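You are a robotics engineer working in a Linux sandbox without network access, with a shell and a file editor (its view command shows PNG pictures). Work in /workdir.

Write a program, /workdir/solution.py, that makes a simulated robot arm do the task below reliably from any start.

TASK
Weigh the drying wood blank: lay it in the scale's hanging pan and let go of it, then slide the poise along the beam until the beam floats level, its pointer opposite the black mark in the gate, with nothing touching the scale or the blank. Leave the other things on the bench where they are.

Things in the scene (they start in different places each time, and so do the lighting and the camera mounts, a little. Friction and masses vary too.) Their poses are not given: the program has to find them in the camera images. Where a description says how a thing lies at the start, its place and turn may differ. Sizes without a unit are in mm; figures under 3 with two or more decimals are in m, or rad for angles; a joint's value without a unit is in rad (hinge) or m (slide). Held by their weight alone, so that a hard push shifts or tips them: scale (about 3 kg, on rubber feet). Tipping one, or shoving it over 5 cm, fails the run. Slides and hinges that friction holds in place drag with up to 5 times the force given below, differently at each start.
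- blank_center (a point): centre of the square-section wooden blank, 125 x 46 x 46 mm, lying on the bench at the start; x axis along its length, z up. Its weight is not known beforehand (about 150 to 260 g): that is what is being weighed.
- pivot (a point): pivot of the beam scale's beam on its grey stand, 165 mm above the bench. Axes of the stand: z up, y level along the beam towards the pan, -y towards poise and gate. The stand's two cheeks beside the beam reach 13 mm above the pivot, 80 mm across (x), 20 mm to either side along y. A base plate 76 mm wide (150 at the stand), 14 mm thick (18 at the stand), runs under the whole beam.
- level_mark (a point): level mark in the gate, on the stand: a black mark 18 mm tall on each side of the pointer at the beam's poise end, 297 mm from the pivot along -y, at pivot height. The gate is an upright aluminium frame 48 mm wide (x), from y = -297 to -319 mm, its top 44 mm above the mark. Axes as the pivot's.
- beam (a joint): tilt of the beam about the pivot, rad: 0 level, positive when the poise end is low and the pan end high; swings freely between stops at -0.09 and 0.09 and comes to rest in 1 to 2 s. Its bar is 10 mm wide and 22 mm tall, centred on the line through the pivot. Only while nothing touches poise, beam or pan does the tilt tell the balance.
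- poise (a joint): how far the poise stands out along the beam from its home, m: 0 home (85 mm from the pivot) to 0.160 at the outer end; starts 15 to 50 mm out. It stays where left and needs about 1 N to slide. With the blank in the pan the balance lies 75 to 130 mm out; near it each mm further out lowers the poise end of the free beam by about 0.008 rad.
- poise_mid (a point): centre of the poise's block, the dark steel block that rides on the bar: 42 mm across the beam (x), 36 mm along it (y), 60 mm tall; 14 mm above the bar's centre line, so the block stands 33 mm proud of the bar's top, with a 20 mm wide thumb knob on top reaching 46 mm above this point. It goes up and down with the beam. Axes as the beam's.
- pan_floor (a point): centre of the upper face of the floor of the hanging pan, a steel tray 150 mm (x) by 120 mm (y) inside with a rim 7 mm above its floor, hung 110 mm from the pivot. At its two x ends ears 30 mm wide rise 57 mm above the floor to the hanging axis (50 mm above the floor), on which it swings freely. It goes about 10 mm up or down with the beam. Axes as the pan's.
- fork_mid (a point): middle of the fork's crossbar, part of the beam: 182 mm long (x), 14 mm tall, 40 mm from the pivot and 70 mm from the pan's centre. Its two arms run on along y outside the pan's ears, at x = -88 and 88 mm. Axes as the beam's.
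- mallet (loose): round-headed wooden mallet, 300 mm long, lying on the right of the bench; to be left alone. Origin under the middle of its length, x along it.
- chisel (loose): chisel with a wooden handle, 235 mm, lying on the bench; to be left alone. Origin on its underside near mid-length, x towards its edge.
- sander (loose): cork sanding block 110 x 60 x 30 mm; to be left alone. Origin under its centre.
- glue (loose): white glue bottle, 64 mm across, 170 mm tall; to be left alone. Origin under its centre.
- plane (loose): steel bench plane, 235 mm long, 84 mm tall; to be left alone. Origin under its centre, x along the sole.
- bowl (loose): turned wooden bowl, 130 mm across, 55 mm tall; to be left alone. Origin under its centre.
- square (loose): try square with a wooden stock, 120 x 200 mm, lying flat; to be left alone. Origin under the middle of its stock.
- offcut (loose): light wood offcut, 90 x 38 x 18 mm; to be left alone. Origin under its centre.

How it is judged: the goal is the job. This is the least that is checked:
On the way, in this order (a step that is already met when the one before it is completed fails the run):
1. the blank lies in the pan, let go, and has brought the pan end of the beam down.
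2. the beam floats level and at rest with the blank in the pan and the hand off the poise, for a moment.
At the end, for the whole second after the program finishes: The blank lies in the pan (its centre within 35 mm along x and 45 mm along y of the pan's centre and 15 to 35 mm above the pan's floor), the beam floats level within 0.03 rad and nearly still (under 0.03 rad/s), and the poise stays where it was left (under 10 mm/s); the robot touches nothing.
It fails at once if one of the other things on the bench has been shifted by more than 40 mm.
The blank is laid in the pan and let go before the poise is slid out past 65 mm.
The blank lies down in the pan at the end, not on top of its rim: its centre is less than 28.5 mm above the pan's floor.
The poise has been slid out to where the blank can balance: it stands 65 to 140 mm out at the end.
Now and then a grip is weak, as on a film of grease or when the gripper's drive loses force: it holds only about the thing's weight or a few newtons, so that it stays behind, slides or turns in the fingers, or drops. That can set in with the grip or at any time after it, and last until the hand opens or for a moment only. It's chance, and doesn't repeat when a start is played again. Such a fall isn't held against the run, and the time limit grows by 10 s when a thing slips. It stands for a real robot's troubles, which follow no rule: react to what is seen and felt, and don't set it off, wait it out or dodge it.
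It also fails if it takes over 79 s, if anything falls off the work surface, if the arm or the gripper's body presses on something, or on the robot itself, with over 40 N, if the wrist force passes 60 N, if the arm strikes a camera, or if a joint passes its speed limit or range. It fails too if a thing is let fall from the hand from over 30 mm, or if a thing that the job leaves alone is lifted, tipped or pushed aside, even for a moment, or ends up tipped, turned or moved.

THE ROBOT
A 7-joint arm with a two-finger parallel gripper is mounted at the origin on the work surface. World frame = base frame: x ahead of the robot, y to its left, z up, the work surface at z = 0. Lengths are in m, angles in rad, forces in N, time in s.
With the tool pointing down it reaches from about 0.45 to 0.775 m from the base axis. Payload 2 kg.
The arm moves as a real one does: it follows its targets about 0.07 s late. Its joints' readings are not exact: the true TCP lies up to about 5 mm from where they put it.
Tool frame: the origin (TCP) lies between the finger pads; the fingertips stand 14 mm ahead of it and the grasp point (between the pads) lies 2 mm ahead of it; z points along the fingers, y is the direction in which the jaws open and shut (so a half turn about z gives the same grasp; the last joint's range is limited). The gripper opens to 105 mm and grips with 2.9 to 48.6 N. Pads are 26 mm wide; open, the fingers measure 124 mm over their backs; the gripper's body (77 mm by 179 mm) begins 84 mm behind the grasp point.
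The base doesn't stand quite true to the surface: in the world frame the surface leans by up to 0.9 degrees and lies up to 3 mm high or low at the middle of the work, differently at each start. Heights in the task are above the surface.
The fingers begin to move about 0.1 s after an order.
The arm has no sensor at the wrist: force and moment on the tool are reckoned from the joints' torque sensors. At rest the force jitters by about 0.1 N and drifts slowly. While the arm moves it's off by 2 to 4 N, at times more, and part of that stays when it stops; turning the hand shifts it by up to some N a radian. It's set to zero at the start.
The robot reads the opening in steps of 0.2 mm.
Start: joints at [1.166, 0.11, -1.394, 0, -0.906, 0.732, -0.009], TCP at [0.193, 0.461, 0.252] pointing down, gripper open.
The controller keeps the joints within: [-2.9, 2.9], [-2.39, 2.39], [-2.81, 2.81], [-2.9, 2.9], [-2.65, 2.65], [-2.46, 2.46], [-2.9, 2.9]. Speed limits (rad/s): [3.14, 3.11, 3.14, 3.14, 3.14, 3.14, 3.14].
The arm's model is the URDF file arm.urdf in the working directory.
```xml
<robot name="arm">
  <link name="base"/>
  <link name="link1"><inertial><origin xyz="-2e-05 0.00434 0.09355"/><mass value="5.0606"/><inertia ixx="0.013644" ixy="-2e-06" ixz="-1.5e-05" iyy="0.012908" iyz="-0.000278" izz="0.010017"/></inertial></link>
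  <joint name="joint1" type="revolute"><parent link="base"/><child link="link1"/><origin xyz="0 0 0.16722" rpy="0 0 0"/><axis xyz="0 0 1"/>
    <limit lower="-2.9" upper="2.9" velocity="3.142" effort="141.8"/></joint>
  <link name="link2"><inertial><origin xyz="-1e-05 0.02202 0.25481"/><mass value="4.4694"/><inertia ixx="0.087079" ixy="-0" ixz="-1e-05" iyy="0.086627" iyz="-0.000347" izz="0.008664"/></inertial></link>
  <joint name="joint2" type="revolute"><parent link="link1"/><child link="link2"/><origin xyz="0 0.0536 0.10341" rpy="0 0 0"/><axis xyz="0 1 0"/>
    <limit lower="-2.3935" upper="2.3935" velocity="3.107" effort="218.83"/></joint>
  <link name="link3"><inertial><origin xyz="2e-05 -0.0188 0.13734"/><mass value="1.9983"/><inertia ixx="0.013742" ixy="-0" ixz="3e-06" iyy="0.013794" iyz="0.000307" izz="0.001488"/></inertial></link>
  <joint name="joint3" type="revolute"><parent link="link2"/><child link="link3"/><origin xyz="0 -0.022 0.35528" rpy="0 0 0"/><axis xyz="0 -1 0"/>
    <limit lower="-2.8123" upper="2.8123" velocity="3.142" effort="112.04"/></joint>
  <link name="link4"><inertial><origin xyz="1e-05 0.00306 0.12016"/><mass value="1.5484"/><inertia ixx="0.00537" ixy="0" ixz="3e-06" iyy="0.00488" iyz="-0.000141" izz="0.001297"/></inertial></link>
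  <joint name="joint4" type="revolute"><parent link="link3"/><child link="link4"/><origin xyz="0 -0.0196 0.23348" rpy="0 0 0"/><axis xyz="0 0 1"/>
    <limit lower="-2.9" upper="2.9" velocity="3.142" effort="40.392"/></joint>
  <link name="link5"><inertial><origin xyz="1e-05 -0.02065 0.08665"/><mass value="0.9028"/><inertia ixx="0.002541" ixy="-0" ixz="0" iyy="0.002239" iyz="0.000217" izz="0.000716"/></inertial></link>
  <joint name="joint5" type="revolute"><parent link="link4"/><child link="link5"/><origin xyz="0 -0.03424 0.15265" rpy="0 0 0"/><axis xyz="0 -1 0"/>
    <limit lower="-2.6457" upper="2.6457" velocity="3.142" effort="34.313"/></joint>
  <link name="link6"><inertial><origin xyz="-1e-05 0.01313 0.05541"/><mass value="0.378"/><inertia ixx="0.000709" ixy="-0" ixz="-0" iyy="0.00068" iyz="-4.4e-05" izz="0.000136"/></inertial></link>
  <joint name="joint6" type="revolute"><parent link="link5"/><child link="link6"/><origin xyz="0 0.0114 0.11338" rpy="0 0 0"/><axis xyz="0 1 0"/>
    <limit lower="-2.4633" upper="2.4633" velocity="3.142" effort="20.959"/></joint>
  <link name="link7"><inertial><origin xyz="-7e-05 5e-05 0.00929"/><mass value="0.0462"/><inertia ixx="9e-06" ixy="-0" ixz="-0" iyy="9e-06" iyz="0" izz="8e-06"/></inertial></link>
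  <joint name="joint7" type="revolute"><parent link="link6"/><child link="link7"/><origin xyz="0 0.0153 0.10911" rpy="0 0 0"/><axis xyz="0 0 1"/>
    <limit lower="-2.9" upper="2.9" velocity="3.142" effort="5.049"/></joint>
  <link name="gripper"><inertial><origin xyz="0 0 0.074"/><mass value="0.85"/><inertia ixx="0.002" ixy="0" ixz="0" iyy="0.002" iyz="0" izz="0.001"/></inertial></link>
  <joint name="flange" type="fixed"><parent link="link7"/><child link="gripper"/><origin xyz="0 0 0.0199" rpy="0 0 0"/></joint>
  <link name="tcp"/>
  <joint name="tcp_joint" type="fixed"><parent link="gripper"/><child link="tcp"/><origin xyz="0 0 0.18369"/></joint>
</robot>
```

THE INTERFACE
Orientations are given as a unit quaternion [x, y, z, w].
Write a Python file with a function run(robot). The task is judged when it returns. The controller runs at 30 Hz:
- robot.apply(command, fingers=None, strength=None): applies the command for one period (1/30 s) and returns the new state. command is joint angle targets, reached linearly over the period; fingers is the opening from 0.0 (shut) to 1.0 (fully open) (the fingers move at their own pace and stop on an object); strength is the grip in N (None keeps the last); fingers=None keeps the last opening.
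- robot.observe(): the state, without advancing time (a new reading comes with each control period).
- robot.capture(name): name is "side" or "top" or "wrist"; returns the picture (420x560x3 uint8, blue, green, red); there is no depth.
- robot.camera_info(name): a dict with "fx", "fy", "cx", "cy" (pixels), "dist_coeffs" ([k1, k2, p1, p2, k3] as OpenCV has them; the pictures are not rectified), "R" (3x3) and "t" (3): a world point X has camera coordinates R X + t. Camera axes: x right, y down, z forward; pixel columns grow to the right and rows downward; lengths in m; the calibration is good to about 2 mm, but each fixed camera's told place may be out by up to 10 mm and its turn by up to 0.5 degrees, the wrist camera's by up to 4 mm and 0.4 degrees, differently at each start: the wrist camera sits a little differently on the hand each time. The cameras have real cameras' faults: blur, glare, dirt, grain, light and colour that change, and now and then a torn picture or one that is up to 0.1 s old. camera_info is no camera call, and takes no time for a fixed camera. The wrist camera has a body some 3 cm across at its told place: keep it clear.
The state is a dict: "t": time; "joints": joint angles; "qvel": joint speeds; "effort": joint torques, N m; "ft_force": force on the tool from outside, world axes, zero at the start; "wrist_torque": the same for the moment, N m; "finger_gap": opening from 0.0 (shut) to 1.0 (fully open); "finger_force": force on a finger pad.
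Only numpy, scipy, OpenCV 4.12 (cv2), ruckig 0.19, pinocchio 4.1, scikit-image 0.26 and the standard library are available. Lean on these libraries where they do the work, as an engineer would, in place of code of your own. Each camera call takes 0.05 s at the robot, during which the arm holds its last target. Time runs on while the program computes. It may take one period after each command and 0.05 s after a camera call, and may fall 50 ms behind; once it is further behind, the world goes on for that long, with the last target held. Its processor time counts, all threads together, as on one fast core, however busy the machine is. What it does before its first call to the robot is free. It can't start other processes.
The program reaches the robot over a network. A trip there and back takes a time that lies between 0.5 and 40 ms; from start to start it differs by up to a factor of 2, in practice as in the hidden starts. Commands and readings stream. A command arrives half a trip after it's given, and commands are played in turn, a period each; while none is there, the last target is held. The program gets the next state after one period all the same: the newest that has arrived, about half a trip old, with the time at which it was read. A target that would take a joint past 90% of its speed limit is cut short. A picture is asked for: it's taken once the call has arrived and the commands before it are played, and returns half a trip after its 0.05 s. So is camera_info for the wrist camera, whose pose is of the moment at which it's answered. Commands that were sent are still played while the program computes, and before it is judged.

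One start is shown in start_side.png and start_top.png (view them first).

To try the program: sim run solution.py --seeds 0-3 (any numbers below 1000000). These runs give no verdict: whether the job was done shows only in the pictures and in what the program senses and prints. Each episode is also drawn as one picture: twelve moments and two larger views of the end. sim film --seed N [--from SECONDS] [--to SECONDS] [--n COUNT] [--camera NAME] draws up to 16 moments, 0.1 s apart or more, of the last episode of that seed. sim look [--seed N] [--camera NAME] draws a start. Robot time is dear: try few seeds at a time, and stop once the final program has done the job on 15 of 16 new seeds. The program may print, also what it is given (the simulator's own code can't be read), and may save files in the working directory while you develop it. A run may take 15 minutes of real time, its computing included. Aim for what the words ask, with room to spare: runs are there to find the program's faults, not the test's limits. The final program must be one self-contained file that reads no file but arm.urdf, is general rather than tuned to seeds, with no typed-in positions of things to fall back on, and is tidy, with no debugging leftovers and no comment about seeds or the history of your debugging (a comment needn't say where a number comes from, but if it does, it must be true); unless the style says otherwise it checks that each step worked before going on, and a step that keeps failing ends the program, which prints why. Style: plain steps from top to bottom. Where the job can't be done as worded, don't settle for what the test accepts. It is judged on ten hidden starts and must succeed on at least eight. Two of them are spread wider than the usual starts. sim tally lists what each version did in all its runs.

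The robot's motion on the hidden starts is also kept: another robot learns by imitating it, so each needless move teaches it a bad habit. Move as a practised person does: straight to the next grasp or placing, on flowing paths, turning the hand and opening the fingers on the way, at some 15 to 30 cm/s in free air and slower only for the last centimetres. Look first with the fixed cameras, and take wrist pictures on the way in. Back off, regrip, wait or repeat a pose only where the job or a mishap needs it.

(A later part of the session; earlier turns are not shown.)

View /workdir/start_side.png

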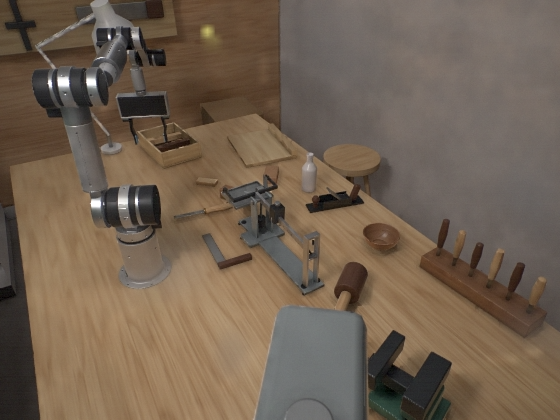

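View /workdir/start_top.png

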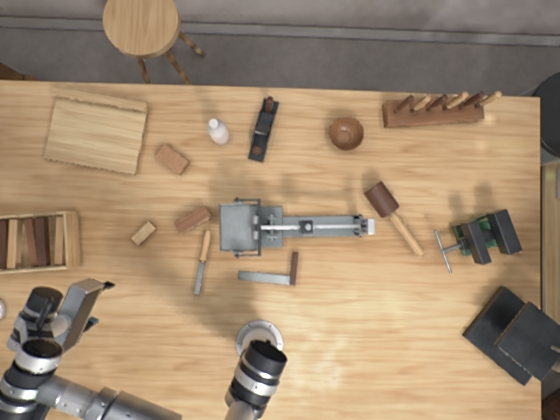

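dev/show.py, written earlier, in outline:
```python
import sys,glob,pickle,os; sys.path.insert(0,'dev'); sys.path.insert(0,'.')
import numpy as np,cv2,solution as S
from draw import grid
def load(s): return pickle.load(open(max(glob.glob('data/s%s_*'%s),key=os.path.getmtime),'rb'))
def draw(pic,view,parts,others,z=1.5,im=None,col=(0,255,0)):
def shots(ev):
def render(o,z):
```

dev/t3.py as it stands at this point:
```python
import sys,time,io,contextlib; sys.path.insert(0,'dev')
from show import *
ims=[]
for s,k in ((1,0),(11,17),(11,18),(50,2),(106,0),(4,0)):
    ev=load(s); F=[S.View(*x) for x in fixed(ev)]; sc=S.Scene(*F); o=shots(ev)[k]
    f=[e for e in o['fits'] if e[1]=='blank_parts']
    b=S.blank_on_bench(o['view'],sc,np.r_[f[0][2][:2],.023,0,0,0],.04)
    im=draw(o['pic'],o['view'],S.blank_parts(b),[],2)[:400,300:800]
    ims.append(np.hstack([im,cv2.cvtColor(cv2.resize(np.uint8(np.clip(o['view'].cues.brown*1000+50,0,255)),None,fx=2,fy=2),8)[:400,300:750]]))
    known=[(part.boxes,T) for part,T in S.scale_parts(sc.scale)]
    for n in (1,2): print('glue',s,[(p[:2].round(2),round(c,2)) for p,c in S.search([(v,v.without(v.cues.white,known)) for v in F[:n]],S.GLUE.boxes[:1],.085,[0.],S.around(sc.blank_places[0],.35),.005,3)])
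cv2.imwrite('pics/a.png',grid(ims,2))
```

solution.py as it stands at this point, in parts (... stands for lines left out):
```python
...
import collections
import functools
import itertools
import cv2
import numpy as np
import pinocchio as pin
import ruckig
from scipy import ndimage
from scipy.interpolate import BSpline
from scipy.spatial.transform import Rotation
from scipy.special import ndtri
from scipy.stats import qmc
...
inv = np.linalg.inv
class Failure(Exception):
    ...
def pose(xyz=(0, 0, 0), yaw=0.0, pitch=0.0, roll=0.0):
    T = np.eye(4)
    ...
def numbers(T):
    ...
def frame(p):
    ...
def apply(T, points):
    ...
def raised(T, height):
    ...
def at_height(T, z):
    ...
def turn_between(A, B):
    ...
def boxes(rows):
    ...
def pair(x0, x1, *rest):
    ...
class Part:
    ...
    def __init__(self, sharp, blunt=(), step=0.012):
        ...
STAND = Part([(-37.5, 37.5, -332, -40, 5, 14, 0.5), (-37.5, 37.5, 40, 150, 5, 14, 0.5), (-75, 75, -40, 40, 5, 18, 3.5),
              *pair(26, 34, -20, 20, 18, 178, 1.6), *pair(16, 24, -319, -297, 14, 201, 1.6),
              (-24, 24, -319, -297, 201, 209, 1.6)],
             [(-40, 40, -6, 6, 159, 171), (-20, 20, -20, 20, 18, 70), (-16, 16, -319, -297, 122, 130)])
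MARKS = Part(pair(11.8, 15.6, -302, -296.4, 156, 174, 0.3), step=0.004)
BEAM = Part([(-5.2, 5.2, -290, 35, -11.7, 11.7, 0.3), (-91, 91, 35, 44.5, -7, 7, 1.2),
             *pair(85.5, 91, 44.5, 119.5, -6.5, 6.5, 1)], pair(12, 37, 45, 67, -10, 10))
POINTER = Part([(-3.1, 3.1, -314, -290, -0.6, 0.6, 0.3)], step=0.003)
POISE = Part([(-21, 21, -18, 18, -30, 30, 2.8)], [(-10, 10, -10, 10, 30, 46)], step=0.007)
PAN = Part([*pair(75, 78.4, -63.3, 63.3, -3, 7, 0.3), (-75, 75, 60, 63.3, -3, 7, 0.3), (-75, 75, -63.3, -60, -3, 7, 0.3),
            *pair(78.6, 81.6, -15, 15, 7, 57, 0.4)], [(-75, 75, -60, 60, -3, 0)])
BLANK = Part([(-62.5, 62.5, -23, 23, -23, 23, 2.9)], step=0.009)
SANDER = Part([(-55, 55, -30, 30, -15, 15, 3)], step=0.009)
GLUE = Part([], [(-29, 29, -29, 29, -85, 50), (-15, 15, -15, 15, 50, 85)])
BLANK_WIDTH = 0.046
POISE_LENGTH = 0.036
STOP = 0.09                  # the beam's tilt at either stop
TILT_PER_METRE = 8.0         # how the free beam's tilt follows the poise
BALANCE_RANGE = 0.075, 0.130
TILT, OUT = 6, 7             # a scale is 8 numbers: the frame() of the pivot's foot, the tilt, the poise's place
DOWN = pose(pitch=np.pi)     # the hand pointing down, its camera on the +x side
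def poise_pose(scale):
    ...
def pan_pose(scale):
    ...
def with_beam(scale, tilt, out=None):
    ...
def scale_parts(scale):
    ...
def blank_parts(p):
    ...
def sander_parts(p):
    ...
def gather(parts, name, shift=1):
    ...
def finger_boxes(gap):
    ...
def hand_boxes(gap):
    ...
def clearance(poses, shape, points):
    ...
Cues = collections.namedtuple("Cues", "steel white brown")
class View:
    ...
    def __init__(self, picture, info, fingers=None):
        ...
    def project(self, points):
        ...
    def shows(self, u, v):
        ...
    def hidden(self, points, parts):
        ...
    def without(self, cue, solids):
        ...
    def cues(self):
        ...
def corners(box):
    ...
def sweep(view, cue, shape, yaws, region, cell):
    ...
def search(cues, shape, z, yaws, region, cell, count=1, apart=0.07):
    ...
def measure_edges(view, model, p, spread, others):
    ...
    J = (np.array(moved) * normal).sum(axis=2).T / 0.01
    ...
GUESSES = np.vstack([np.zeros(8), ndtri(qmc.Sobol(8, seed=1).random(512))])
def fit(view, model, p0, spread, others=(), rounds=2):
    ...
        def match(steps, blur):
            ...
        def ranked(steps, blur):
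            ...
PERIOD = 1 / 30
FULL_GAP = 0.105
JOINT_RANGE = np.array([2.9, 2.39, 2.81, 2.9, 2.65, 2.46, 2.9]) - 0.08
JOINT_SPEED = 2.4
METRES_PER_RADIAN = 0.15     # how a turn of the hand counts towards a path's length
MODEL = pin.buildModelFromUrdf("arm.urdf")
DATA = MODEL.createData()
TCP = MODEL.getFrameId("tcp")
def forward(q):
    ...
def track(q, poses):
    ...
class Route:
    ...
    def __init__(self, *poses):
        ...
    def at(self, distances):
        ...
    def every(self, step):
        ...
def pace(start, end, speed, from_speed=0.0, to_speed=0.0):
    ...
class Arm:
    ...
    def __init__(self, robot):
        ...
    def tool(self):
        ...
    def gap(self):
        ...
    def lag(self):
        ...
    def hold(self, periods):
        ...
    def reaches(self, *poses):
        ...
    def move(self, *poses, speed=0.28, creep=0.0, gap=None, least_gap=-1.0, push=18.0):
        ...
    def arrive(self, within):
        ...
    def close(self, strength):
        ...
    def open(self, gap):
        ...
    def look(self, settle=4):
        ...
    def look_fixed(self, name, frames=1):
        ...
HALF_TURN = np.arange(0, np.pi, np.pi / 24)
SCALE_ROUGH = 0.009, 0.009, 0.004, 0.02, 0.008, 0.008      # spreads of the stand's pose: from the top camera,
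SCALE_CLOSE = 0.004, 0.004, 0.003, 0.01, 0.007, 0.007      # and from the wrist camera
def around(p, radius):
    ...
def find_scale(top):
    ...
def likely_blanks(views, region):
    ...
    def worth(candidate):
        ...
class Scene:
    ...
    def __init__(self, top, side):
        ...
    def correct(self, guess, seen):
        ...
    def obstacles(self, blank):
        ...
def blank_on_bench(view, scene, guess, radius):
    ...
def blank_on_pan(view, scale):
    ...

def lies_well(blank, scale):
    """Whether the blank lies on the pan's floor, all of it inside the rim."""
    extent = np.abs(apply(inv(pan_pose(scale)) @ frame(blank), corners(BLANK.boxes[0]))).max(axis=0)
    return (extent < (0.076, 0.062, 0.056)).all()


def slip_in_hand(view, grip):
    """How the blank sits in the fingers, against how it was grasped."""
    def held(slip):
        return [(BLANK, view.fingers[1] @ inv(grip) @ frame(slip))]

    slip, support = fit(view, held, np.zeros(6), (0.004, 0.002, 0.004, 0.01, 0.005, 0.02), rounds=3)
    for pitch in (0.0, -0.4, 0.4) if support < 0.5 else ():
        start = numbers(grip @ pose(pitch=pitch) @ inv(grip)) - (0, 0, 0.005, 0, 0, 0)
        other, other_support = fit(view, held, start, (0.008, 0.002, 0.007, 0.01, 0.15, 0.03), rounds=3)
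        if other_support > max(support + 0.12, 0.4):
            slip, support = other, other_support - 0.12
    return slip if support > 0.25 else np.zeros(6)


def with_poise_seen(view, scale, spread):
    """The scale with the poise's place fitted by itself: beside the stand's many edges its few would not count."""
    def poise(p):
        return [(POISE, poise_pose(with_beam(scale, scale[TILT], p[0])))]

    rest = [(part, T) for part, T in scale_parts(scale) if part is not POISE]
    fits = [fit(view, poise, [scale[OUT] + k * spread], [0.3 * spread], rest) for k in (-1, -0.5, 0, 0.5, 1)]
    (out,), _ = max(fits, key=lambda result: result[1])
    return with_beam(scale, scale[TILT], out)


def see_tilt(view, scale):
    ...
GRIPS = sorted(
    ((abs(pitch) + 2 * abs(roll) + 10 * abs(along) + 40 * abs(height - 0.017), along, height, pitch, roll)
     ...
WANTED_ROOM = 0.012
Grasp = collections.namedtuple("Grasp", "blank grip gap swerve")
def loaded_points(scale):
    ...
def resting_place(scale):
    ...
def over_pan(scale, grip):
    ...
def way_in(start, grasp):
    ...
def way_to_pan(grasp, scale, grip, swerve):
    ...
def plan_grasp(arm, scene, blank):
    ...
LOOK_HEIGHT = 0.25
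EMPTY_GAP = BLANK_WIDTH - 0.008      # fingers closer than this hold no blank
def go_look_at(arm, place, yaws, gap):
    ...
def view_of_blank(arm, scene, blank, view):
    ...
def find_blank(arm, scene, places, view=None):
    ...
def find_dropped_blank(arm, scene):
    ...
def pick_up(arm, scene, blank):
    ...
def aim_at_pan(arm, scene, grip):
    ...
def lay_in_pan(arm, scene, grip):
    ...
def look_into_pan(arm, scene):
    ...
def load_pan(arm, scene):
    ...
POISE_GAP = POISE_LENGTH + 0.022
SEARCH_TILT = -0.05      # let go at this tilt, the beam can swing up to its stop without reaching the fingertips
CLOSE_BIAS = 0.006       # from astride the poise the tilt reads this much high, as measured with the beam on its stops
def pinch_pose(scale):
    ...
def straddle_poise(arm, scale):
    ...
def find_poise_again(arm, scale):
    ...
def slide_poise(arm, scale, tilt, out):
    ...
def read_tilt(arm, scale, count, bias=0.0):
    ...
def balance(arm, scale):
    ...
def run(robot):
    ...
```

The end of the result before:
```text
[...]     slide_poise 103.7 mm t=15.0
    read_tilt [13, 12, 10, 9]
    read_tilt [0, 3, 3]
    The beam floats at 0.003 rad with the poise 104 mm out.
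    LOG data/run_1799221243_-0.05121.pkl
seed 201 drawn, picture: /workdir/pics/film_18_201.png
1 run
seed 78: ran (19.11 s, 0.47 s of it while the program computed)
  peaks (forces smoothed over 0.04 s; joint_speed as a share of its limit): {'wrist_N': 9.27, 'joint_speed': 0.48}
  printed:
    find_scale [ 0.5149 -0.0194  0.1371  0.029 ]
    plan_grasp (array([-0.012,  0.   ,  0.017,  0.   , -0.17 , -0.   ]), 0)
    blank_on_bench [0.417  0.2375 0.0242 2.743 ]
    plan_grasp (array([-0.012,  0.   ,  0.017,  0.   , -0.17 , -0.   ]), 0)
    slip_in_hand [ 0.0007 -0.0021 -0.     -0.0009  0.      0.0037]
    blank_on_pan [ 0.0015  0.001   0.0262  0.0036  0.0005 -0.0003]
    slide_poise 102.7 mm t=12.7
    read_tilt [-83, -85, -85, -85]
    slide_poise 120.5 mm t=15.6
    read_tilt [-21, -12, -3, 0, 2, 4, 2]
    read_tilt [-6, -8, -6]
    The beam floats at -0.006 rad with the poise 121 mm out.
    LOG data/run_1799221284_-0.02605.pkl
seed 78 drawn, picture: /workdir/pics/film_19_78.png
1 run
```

```bash
cd /workdir; cat > dev/wide.py <<'E'
import sys,time; sys.path.insert(0,'dev')
from show import *
D=pickle.load(open(sorted(glob.glob('data/p0_*'))[0],'rb'))
class R:
    def __init__(s): s.q=D['s']['joints']; s.v=0; s.Q=[]
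    def observe(s): return D['s']
    def apply(s,q,**k): s.v=max(s.v,np.abs(q-s.q).max()*30); s.q=q; s.Q.append(q); return dict(D['s'],joints=q)
S.Arm.look=lambda s,settle=4:None
rng=np.random.default_rng(int(sys.argv[1])); n=bad=0; Q=[];vm=0;tm=0
while n<70:
    sc=S.Scene.__new__(S.Scene); sc.clutter={}
    sc.scale=np.array([rng.uniform(.39,.69),rng.uniform(-.2,.14),0,rng.uniform(-.32,.32),0,0,.09,.03])
    b=np.array([rng.uniform(.32,.7),rng.uniform(.15,.52),.023,rng.uniform(0,np.pi),0,0])
    x=S.apply(S.inv(S.frame(sc.scale)),b[:3]); far=S.poise_pose(S.with_beam(sc.scale,0,.13))
    pts=S.gather(S.scale_parts(sc.scale),'points')*(1,1,0)+(0,0,.02)
    if not .42<np.hypot(*b[:2])<.775 or np.hypot(*far[:2,3])>.79 or S.clearance([S.frame(b)],S.BLANK.boxes,pts)<.008: continue
    n+=1; r=R(); arm=S.Arm(r)
    try:
        t=time.process_time(); S.view_of_blank(arm,sc,b,None); tm=max(tm,time.process_time()-t)
        p=S.plan_grasp(arm,sc,b)
        if p is None: raise S.Failure('no plan')
        g=p.blank@p.grip; arm.move(*S.way_in(arm.tool,g)); arm.move(*S.way_to_pan(g,sc.scale,p.grip,p.swerve)); arm.move(S.resting_place(sc.scale)@p.grip)
        goal=S.frame(sc.scale)@S.pose((-.045,-.02,.285))@S.DOWN; arm.move(S.raised(arm.tool,.05),S.at_height(arm.tool,goal[2,3]),goal)
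        S.straddle_poise(arm,S.with_beam(sc.scale,-.09)); arm.move(S.pinch_pose(S.with_beam(sc.scale,0,.132))); arm.move(S.raised(arm.tool,.05))
        Q+=r.Q; vm=max(vm,r.v)
    except S.Failure as e: bad+=1; print(e,sc.scale[[0,1,3]].round(2),'blank',b[[0,1,3]].round(2),'rel',(x[:2]*1000).round(),round(np.degrees(b[3]-sc.scale[3])))
Q=np.array(Q); print(n,bad,'vmax',round(vm,2),'plan s',round(tm,1),Q.min(0).round(1),Q.max(0).round(1))
E
export OMP_NUM_THREADS=1; for i in 1 2 3 4; do python3 dev/wide.py $i > dev/w$i.txt 2>&1 & done; wait; cat dev/w?.txt
```

```text
70 0 vmax 1.53 plan s 0.3 [-0.8 -0.3 -1.9 -0.1 -1.1  0.3 -1.8] [ 1.2  1.1 -0.1  0.1 -0.4  1.5  1.5]
70 0 vmax 1.7 plan s 0.7 [-0.8 -0.3 -2.  -0.3 -1.1  0.1 -1.7] [ 1.2  1.1 -0.1  0.1 -0.4  1.5  2.1]
70 0 vmax 1.63 plan s 0.2 [-0.8 -0.3 -1.9 -0.2 -1.1  0.4 -1.9] [ 1.2  1.1 -0.1  0.  -0.4  1.6  1.8]
70 0 vmax 2.03 plan s 0.5 [-0.7 -0.3 -2.  -0.5 -1.1  0.1 -1.9] [ 1.2  1.3 -0.   0.1 -0.2  1.8  1.7]
```

```bash
cd /workdir; md5sum solution.py; sim run solution.py --seeds 5000-5003; sim run solution.py --seeds 5004-5007
```

```text
6ad2f982687c99b52fefa2a5c8034be5  solution.py
seed 5000: ran (19.57 s, 0.33 s of it while the program computed)
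  peaks (forces smoothed over 0.04 s; joint_speed as a share of its limit): {'wrist_N': 5.26, 'joint_speed': 0.2}
  printed:
    The beam floats at 0.005 rad with the poise 121 mm out.
seed 5001: ran (16.36 s, 0.47 s of it while the program computed)
  peaks (forces smoothed over 0.04 s; joint_speed as a share of its limit): {'wrist_N': 5.0, 'joint_speed': 0.35}
  printed:
    The beam floats at -0.013 rad with the poise 103 mm out.
seed 5002: ran (19.67 s, 0.28 s of it while the program computed)
  peaks (forces smoothed over 0.04 s; joint_speed as a share of its limit): {'wrist_N': 5.6, 'joint_speed': 0.2}
  printed:
    The beam floats at 0.006 rad with the poise 100 mm out.
seed 5003: ran (22.82 s, 0.28 s of it while the program computed)
  peaks (forces smoothed over 0.04 s; joint_speed as a share of its limit): {'wrist_N': 5.56, 'joint_speed': 0.33}
  printed:
    The beam floats at -0.000 rad with the poise 116 mm out.
seed 5000 drawn, picture: /workdir/pics/film_23_5000.png
seed 5001 drawn, picture: /workdir/pics/film_23_5001.png
seed 5002 drawn, picture: /workdir/pics/film_23_5002.png
seed 5003 drawn, picture: /workdir/pics/film_23_5003.png
4 run
seed 5004: ran (20.18 s, 0.27 s of it while the program computed)
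  peaks (forces smoothed over 0.04 s; joint_speed as a share of its limit): {'wrist_N': 7.17, 'joint_speed': 0.41}
  printed:
    The beam floats at -0.004 rad with the poise 84 mm out.
seed 5005: ran (26.64 s, 0.24 s of it while the program computed)
  peaks (forces smoothed over 0.04 s; joint_speed as a share of its limit): {'wrist_N': 6.0, 'joint_speed': 0.19}
  printed:
    The beam floats at 0.003 rad with the poise 78 mm out.
seed 5006: ran (22.6 s, 0.29 s of it while the program computed)
  peaks (forces smoothed over 0.04 s; joint_speed as a share of its limit): {'wrist_N': 5.4, 'joint_speed': 0.39}
  printed:
    The beam floats at 0.008 rad with the poise 84 mm out.
seed 5007: ran (23.02 s, 0.33 s of it while the program computed)
  peaks (forces smoothed over 0.04 s; joint_speed as a share of its limit): {'wrist_N': 12.9, 'joint_speed': 0.49}
  printed:
    The beam floats at 0.010 rad with the poise 91 mm out.
seed 5004 drawn, picture: /workdir/pics/film_27_5004.png
seed 5005 drawn, picture: /workdir/pics/film_27_5005.png
seed 5006 drawn, picture: /workdir/pics/film_27_5006.png
seed 5007 drawn, picture: /workdir/pics/film_27_5007.png
4 run
```

```bash
cd /workdir; cat > dev/ends.py <<'E'
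import sys,glob,os,subprocess,cv2,numpy as np
ims=[]
for s in range(int(sys.argv[1]),int(sys.argv[2])+1):
    f=cv2.imread(max(glob.glob('pics/film_*_%d.png'%s),key=os.path.getmtime))
    p=subprocess.run(['sim','look','--seed',str(s),'--camera','top'],capture_output=True,text=True).stdout.split()[-1]
    st=cv2.resize(cv2.imread(p),(600,450)); w=f[675:,:600]; t=f[675:,600:]
    c=lambda x:cv2.resize(x[105:335,110:470],(376,240),interpolation=cv2.INTER_CUBIC)
    im=np.hstack([c(st),c(t),cv2.resize(w[170:300,480-70:600],(220,240),interpolation=cv2.INTER_CUBIC)]); cv2.putText(im,str(s),(3,230),0,.6,(255,0,0),2); ims.append(im)
cv2.imwrite('pics/a.png',np.vstack([np.hstack(ims[i:i+2]) for i in range(0,len(ims),2)]))
E
python3 dev/ends.py 5000 5007
```

View /workdir/pics/a.png

View /workdir/pics/film_27_5007.png

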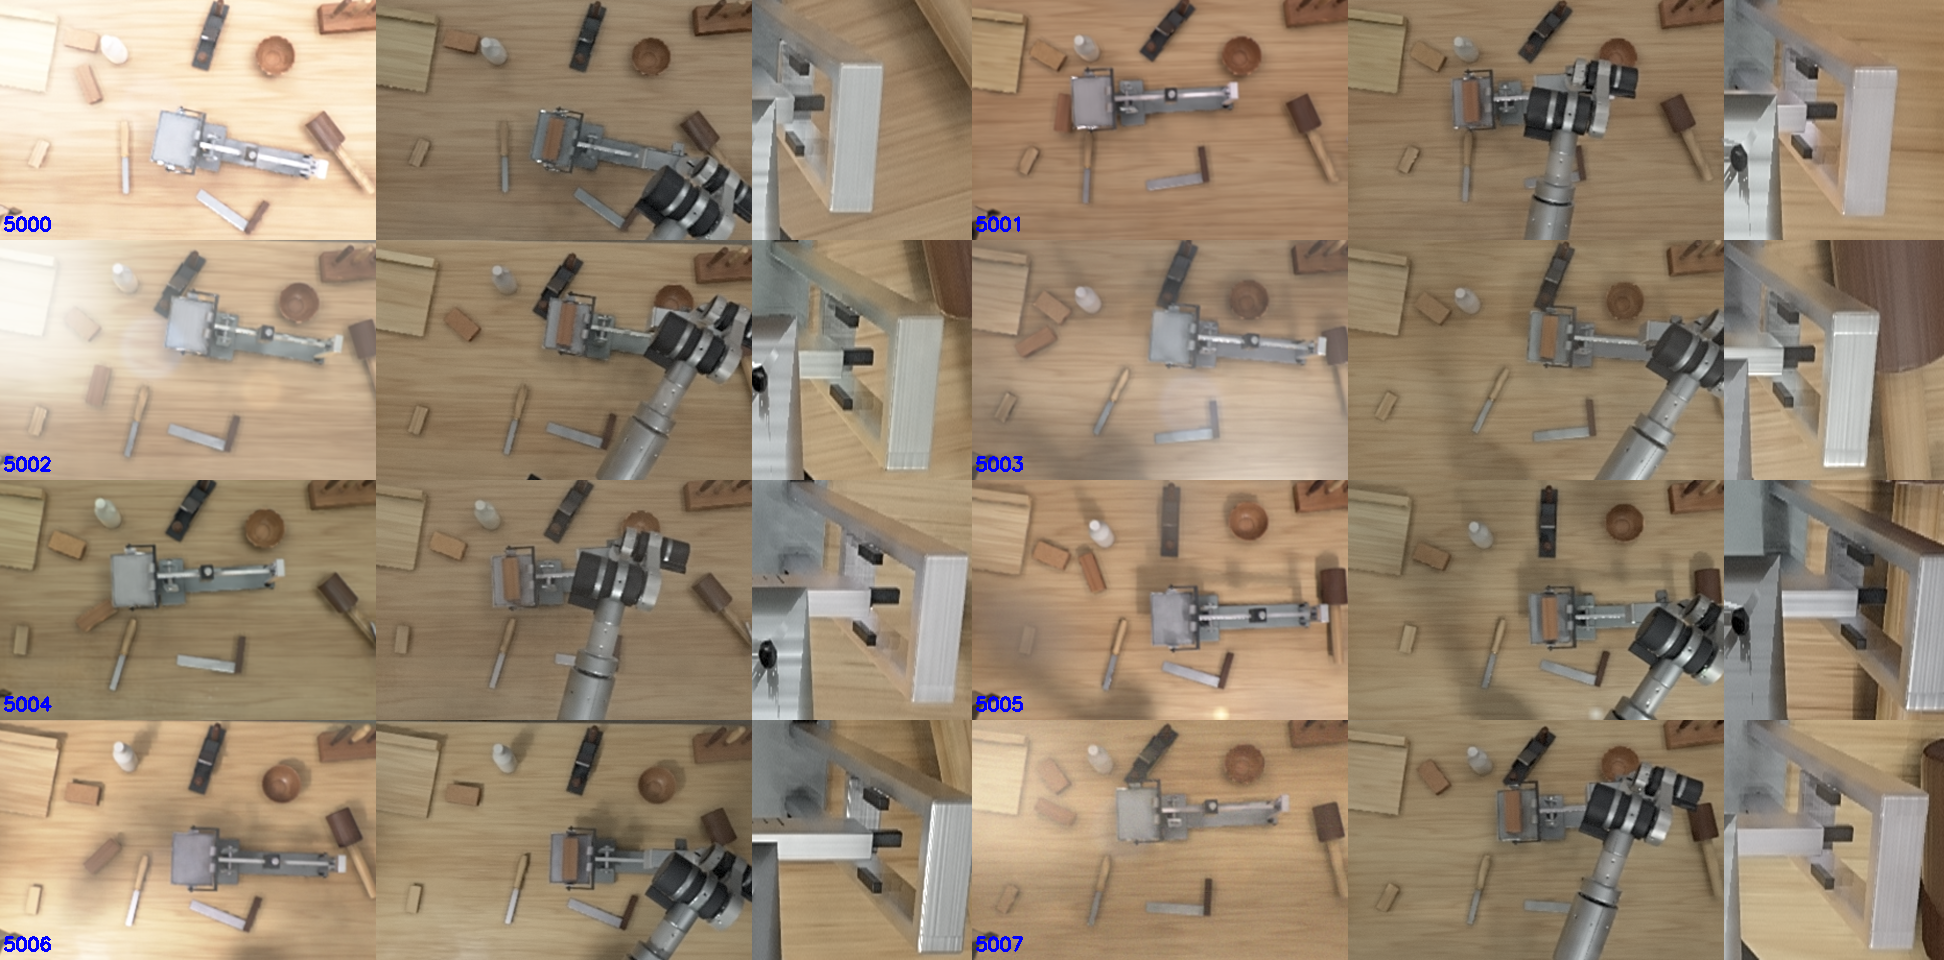

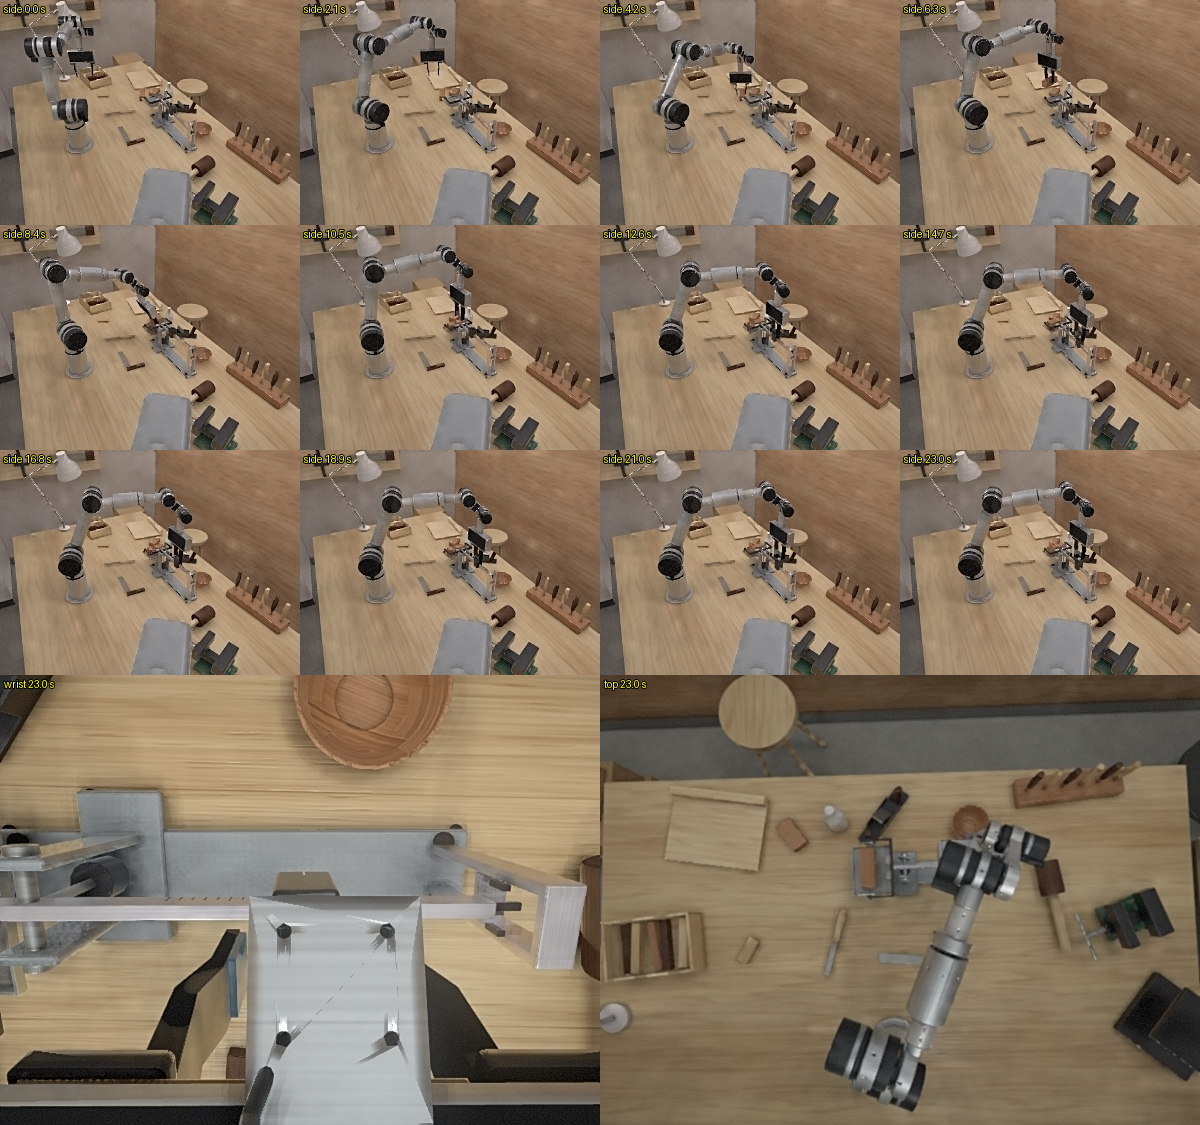

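```bash
cd /workdir; sim film --seed 5007 --from 4.6 --to 10.1 --n 12 --camera wrist; sim film --seed 5007 --from 6.8 --to 9.6 --n 8 --camera side
```

```text
picture: /workdir/pics/part_1_5007.png
picture: /workdir/pics/part_2_5007.png
```

View /workdir/pics/part_1_5007.png

View /workdir/pics/part_2_5007.png

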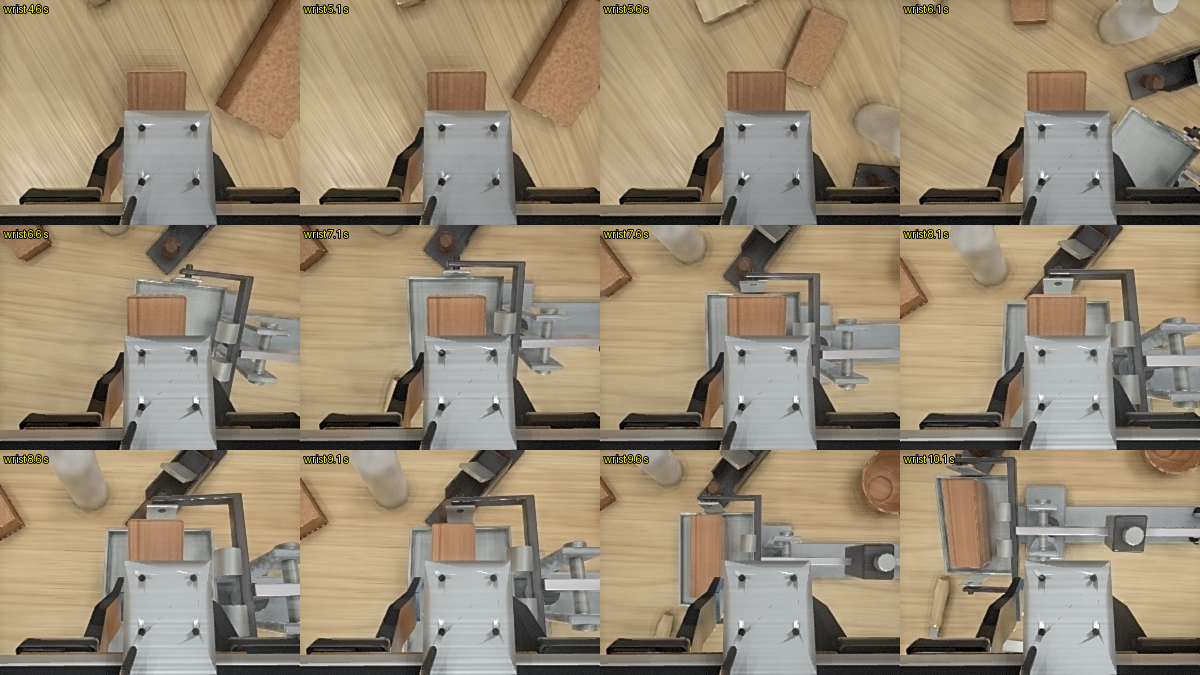

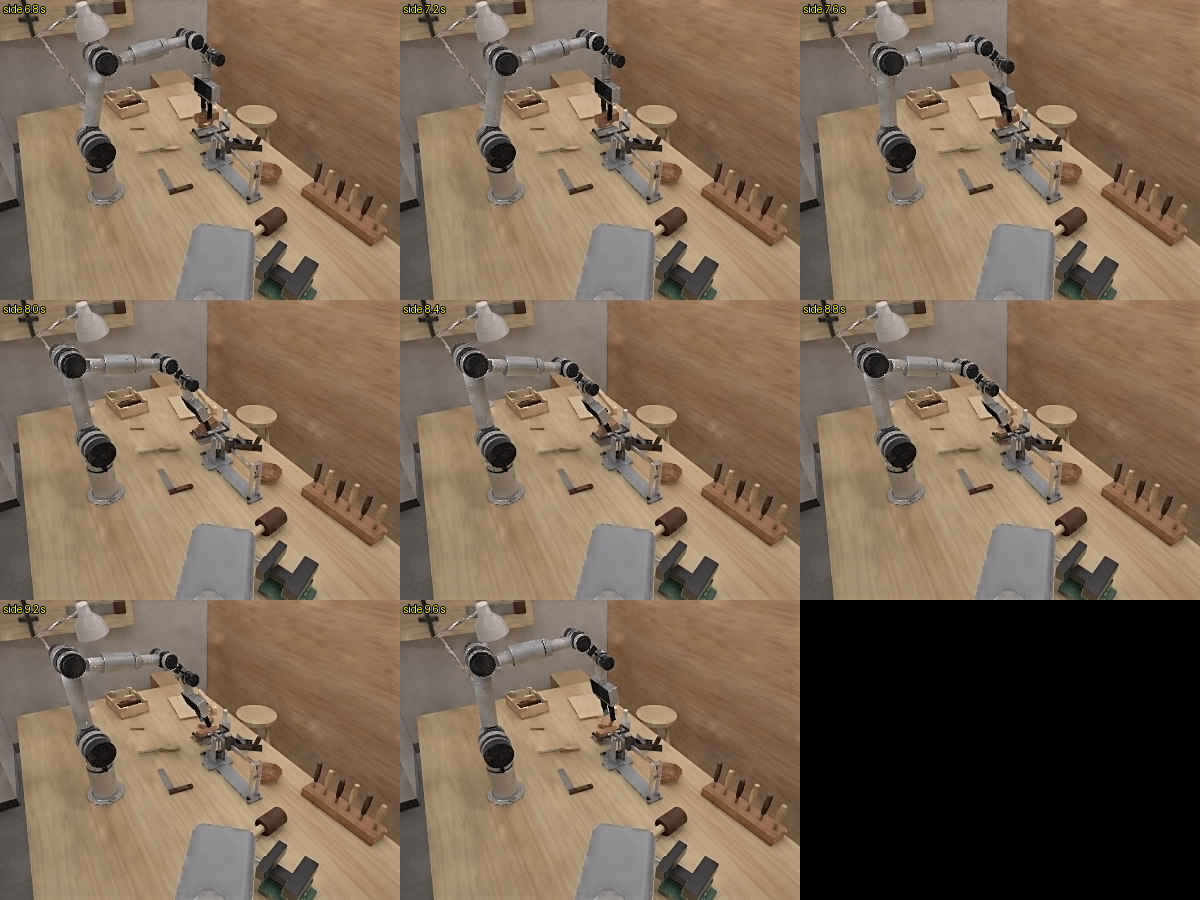

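```bash
cd /workdir; python3 - <<'E'
s=open('solution.py').read()
a=s.index("def slip_in_hand(");b=s.index("def with_poise_seen(")
s=s[:a]+'''def outline_contrast(view, blank):
    """How much redder the picture is just inside the outline of a blank at this pose than just outside it."""
    inside = np.zeros(view.image.shape[:2], np.uint8)
    outline = cv2.convexHull(np.int32(view.project(apply(blank, corners(0.985 * BLANK.boxes[0]))).round()))
    cv2.fillConvexPoly(inside, outline, 1)
    band = np.ones((9, 9), np.uint8)
    seen = view.without(np.uint8(view.shows(*np.ogrid[:560, :420]).T, order="C"), [view.fingers])
    inner, outer = seen & (inside - cv2.erode(inside, band)), seen & (cv2.dilate(inside, band) - inside)
    redness = view.image[..., 2] - view.image[..., 1]
    return redness[inner > 0].mean() - redness[outer > 0].mean() if min(inner.sum(), outer.sum()) > 200 else 0.0


def slip_in_hand(view, grip):
    """How the blank sits in the fingers, against how it was grasped. A weak grip lets it sink, and if it is
    held off centre its heavy end may swing down; either is believed only if it fits the outline far better."""
    def held(slip):
        return [(BLANK, view.fingers[1] @ inv(grip) @ frame(slip))]

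    starts = [((0, 0, -0.009, 0, 0, 0), (0.005, 0.002, 0.006, 0.01, 0.005, 0.02))]
    if abs(grip[0, 3]) > 0.005:
        starts += [(numbers(grip @ pose(pitch=-np.sign(grip[0, 3]) * turn) @ inv(grip)),
                    (0.003, 0.002, 0.003, 0.01, 0.08, 0.02)) for turn in (0.15, 0.35, 0.55)]
    slip, support = fit(view, held, np.zeros(6), (0.004, 0.002, 0.003, 0.01, 0.005, 0.02), rounds=3)
    if support < 0.25:
        slip = np.zeros(6)
    to_beat = 1.4 * outline_contrast(view, held(slip)[0][1]) + 0.02
    for start, spread in starts:
        other, support = fit(view, held, start, spread, rounds=3)
        contrast = outline_contrast(view, held(other)[0][1])
        if support > 0.25 and contrast > to_beat:
            slip, to_beat = other, contrast
    return slip


'''+s[b:]
s=s.replace('''np.uint8(view.shows(*np.ogrid[:560, :420]).T, order="C")''','''np.uint8(view.shows(*np.ogrid[:560, :420]).T)''')
open('solution.py','w').write(s)
E
cat > dev/t5.py <<'E'
import sys,time; sys.path.insert(0,'dev')
from show import *
np.set_printoptions(precision=0,suppress=True,linewidth=200)
for f in sorted(glob.glob('data/s*_*.pkl')):
    sh=shots(pickle.load(open(f,'rb'))); o=[o for o in sh if any(e[1]=='held' for e in o['fits'])][-1]
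    e=[e for e in o['fits'] if e[1]=='held'][0]; v=o['view']
    grip=S.inv(e[5][0][1]@S.inv(S.frame(e[4][0])))@e[7][1]
    t=time.process_time(); r=S.slip_in_hand(v,grip); t=time.process_time()-t
    base=v.fingers[1]@S.inv(grip)@S.frame(r)
    line='%-20s %s c=%.2f %.2fs'%(f[5:],r[[0,2,4]]*1000,S.outline_contrast(v,base),t)
    tests=[('sink8',S.pose((0,0,-.008))),('sink14',S.pose((0,0,-.014)))]
    if abs(grip[0,3])>.005: tests+=[('turn%.1f'%a,grip@S.pose(pitch=-np.sign(grip[0,3])*a)@S.inv(grip)) for a in(.2,.5)]
    for n,T in tests:
        g=T@grip; r=S.slip_in_hand(v,g); line+=' | %s err %s'%(n,S.numbers(S.inv(base)@v.fingers[1]@S.inv(g)@S.frame(r))[[0,2,4]]*1000)
    print(line)
E
OMP_NUM_THREADS=1 python3 dev/t5.py
```

```text
s106_19463.pkl       [3. 0. 1.] c=0.13 0.10s | sink8 err [ 0.  9. -1.] | sink14 err [ 0. 11. -0.]
s11_19159.pkl        [-1. -1. -0.] c=0.14 0.09s | sink8 err [ 0.  9. -0.] | sink14 err [ 0. 15.  0.]
s11_20393.pkl        [ 1. -1.  1.] c=0.15 0.08s | sink8 err [ 0.  9. -1.] | sink14 err [ 0. 16. -1.]
s1_18931.pkl         [2. 0. 0.] c=0.10 0.18s | sink8 err [ 0. -0. -0.] | sink14 err [-0.  1.  0.] | turn0.2 err [ -0.  -0. -19.] | turn0.5 err [-0.  1. 27.]
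s200_21023.pkl       [1. 1. 0.] c=0.10 0.09s | sink8 err [-0.  7.  0.] | sink14 err [ 0. 14. -0.]
s201_21008.pkl       [1. 1. 1.] c=0.16 0.07s | sink8 err [ 0.  7. -0.] | sink14 err [-0.  1.  0.]
s201_21243.pkl       [1. 2. 1.] c=0.16 0.07s | sink8 err [-0.  6.  0.] | sink14 err [ 0. 12.  0.]
s202_21025.pkl       [-2. -1. -0.] c=0.13 0.07s | sink8 err [ 0.  9. -0.] | sink14 err [ 1. 15.  1.]
s202_21191.pkl       [0. 0. 0.] c=0.14 0.07s | sink8 err [ 0.  6. -0.] | sink14 err [ 0. 13.  0.]
s203_21045.pkl       [-3. -1.  0.] c=0.10 0.07s | sink8 err [-0.  9. -0.] | sink14 err [-0.  0. -0.]
s23_20232.pkl        [ 4.  4. -0.] c=0.08 0.18s | sink8 err [-3.  3.  0.] | sink14 err [-7.  8.  0.] | turn0.2 err [  -4.   -1. -199.] | turn0.5 err [ -1.  -1. -52.]
s37_20319.pkl        [ 3. -1.  0.] c=0.11 0.12s | sink8 err [-6.  6.  0.] | sink14 err [0. 0. 0.] | turn0.2 err [   3.   -9. -200.] | turn0.5 err [-0.  1. 21.]
s4_18736.pkl         [2. 1. 1.] c=0.13 0.07s | sink8 err [ 0.  7. -1.] | sink14 err [ 0. 14. -1.]
s50_19332.pkl        [ 1. -1.  0.] c=0.11 0.19s | sink8 err [-3.  9. -0.] | sink14 err [-4. 14. -0.] | turn0.2 err [   0.    5. -200.] | turn0.5 err [-0.  1. 33.]
s65_20464.pkl        [-3.  1.  0.] c=0.12 0.07s | sink8 err [ 0.  7. -1.] | sink14 err [ 0. 11. -1.]
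s78_21284.pkl        [ 1. -0.  0.] c=0.10 0.17s | sink8 err [-1.  6.  0.] | sink14 err [-2. 12.  0.] | turn0.2 err [ -0.  -1. 153.] | turn0.5 err [ -0.  -2. 108.]
```

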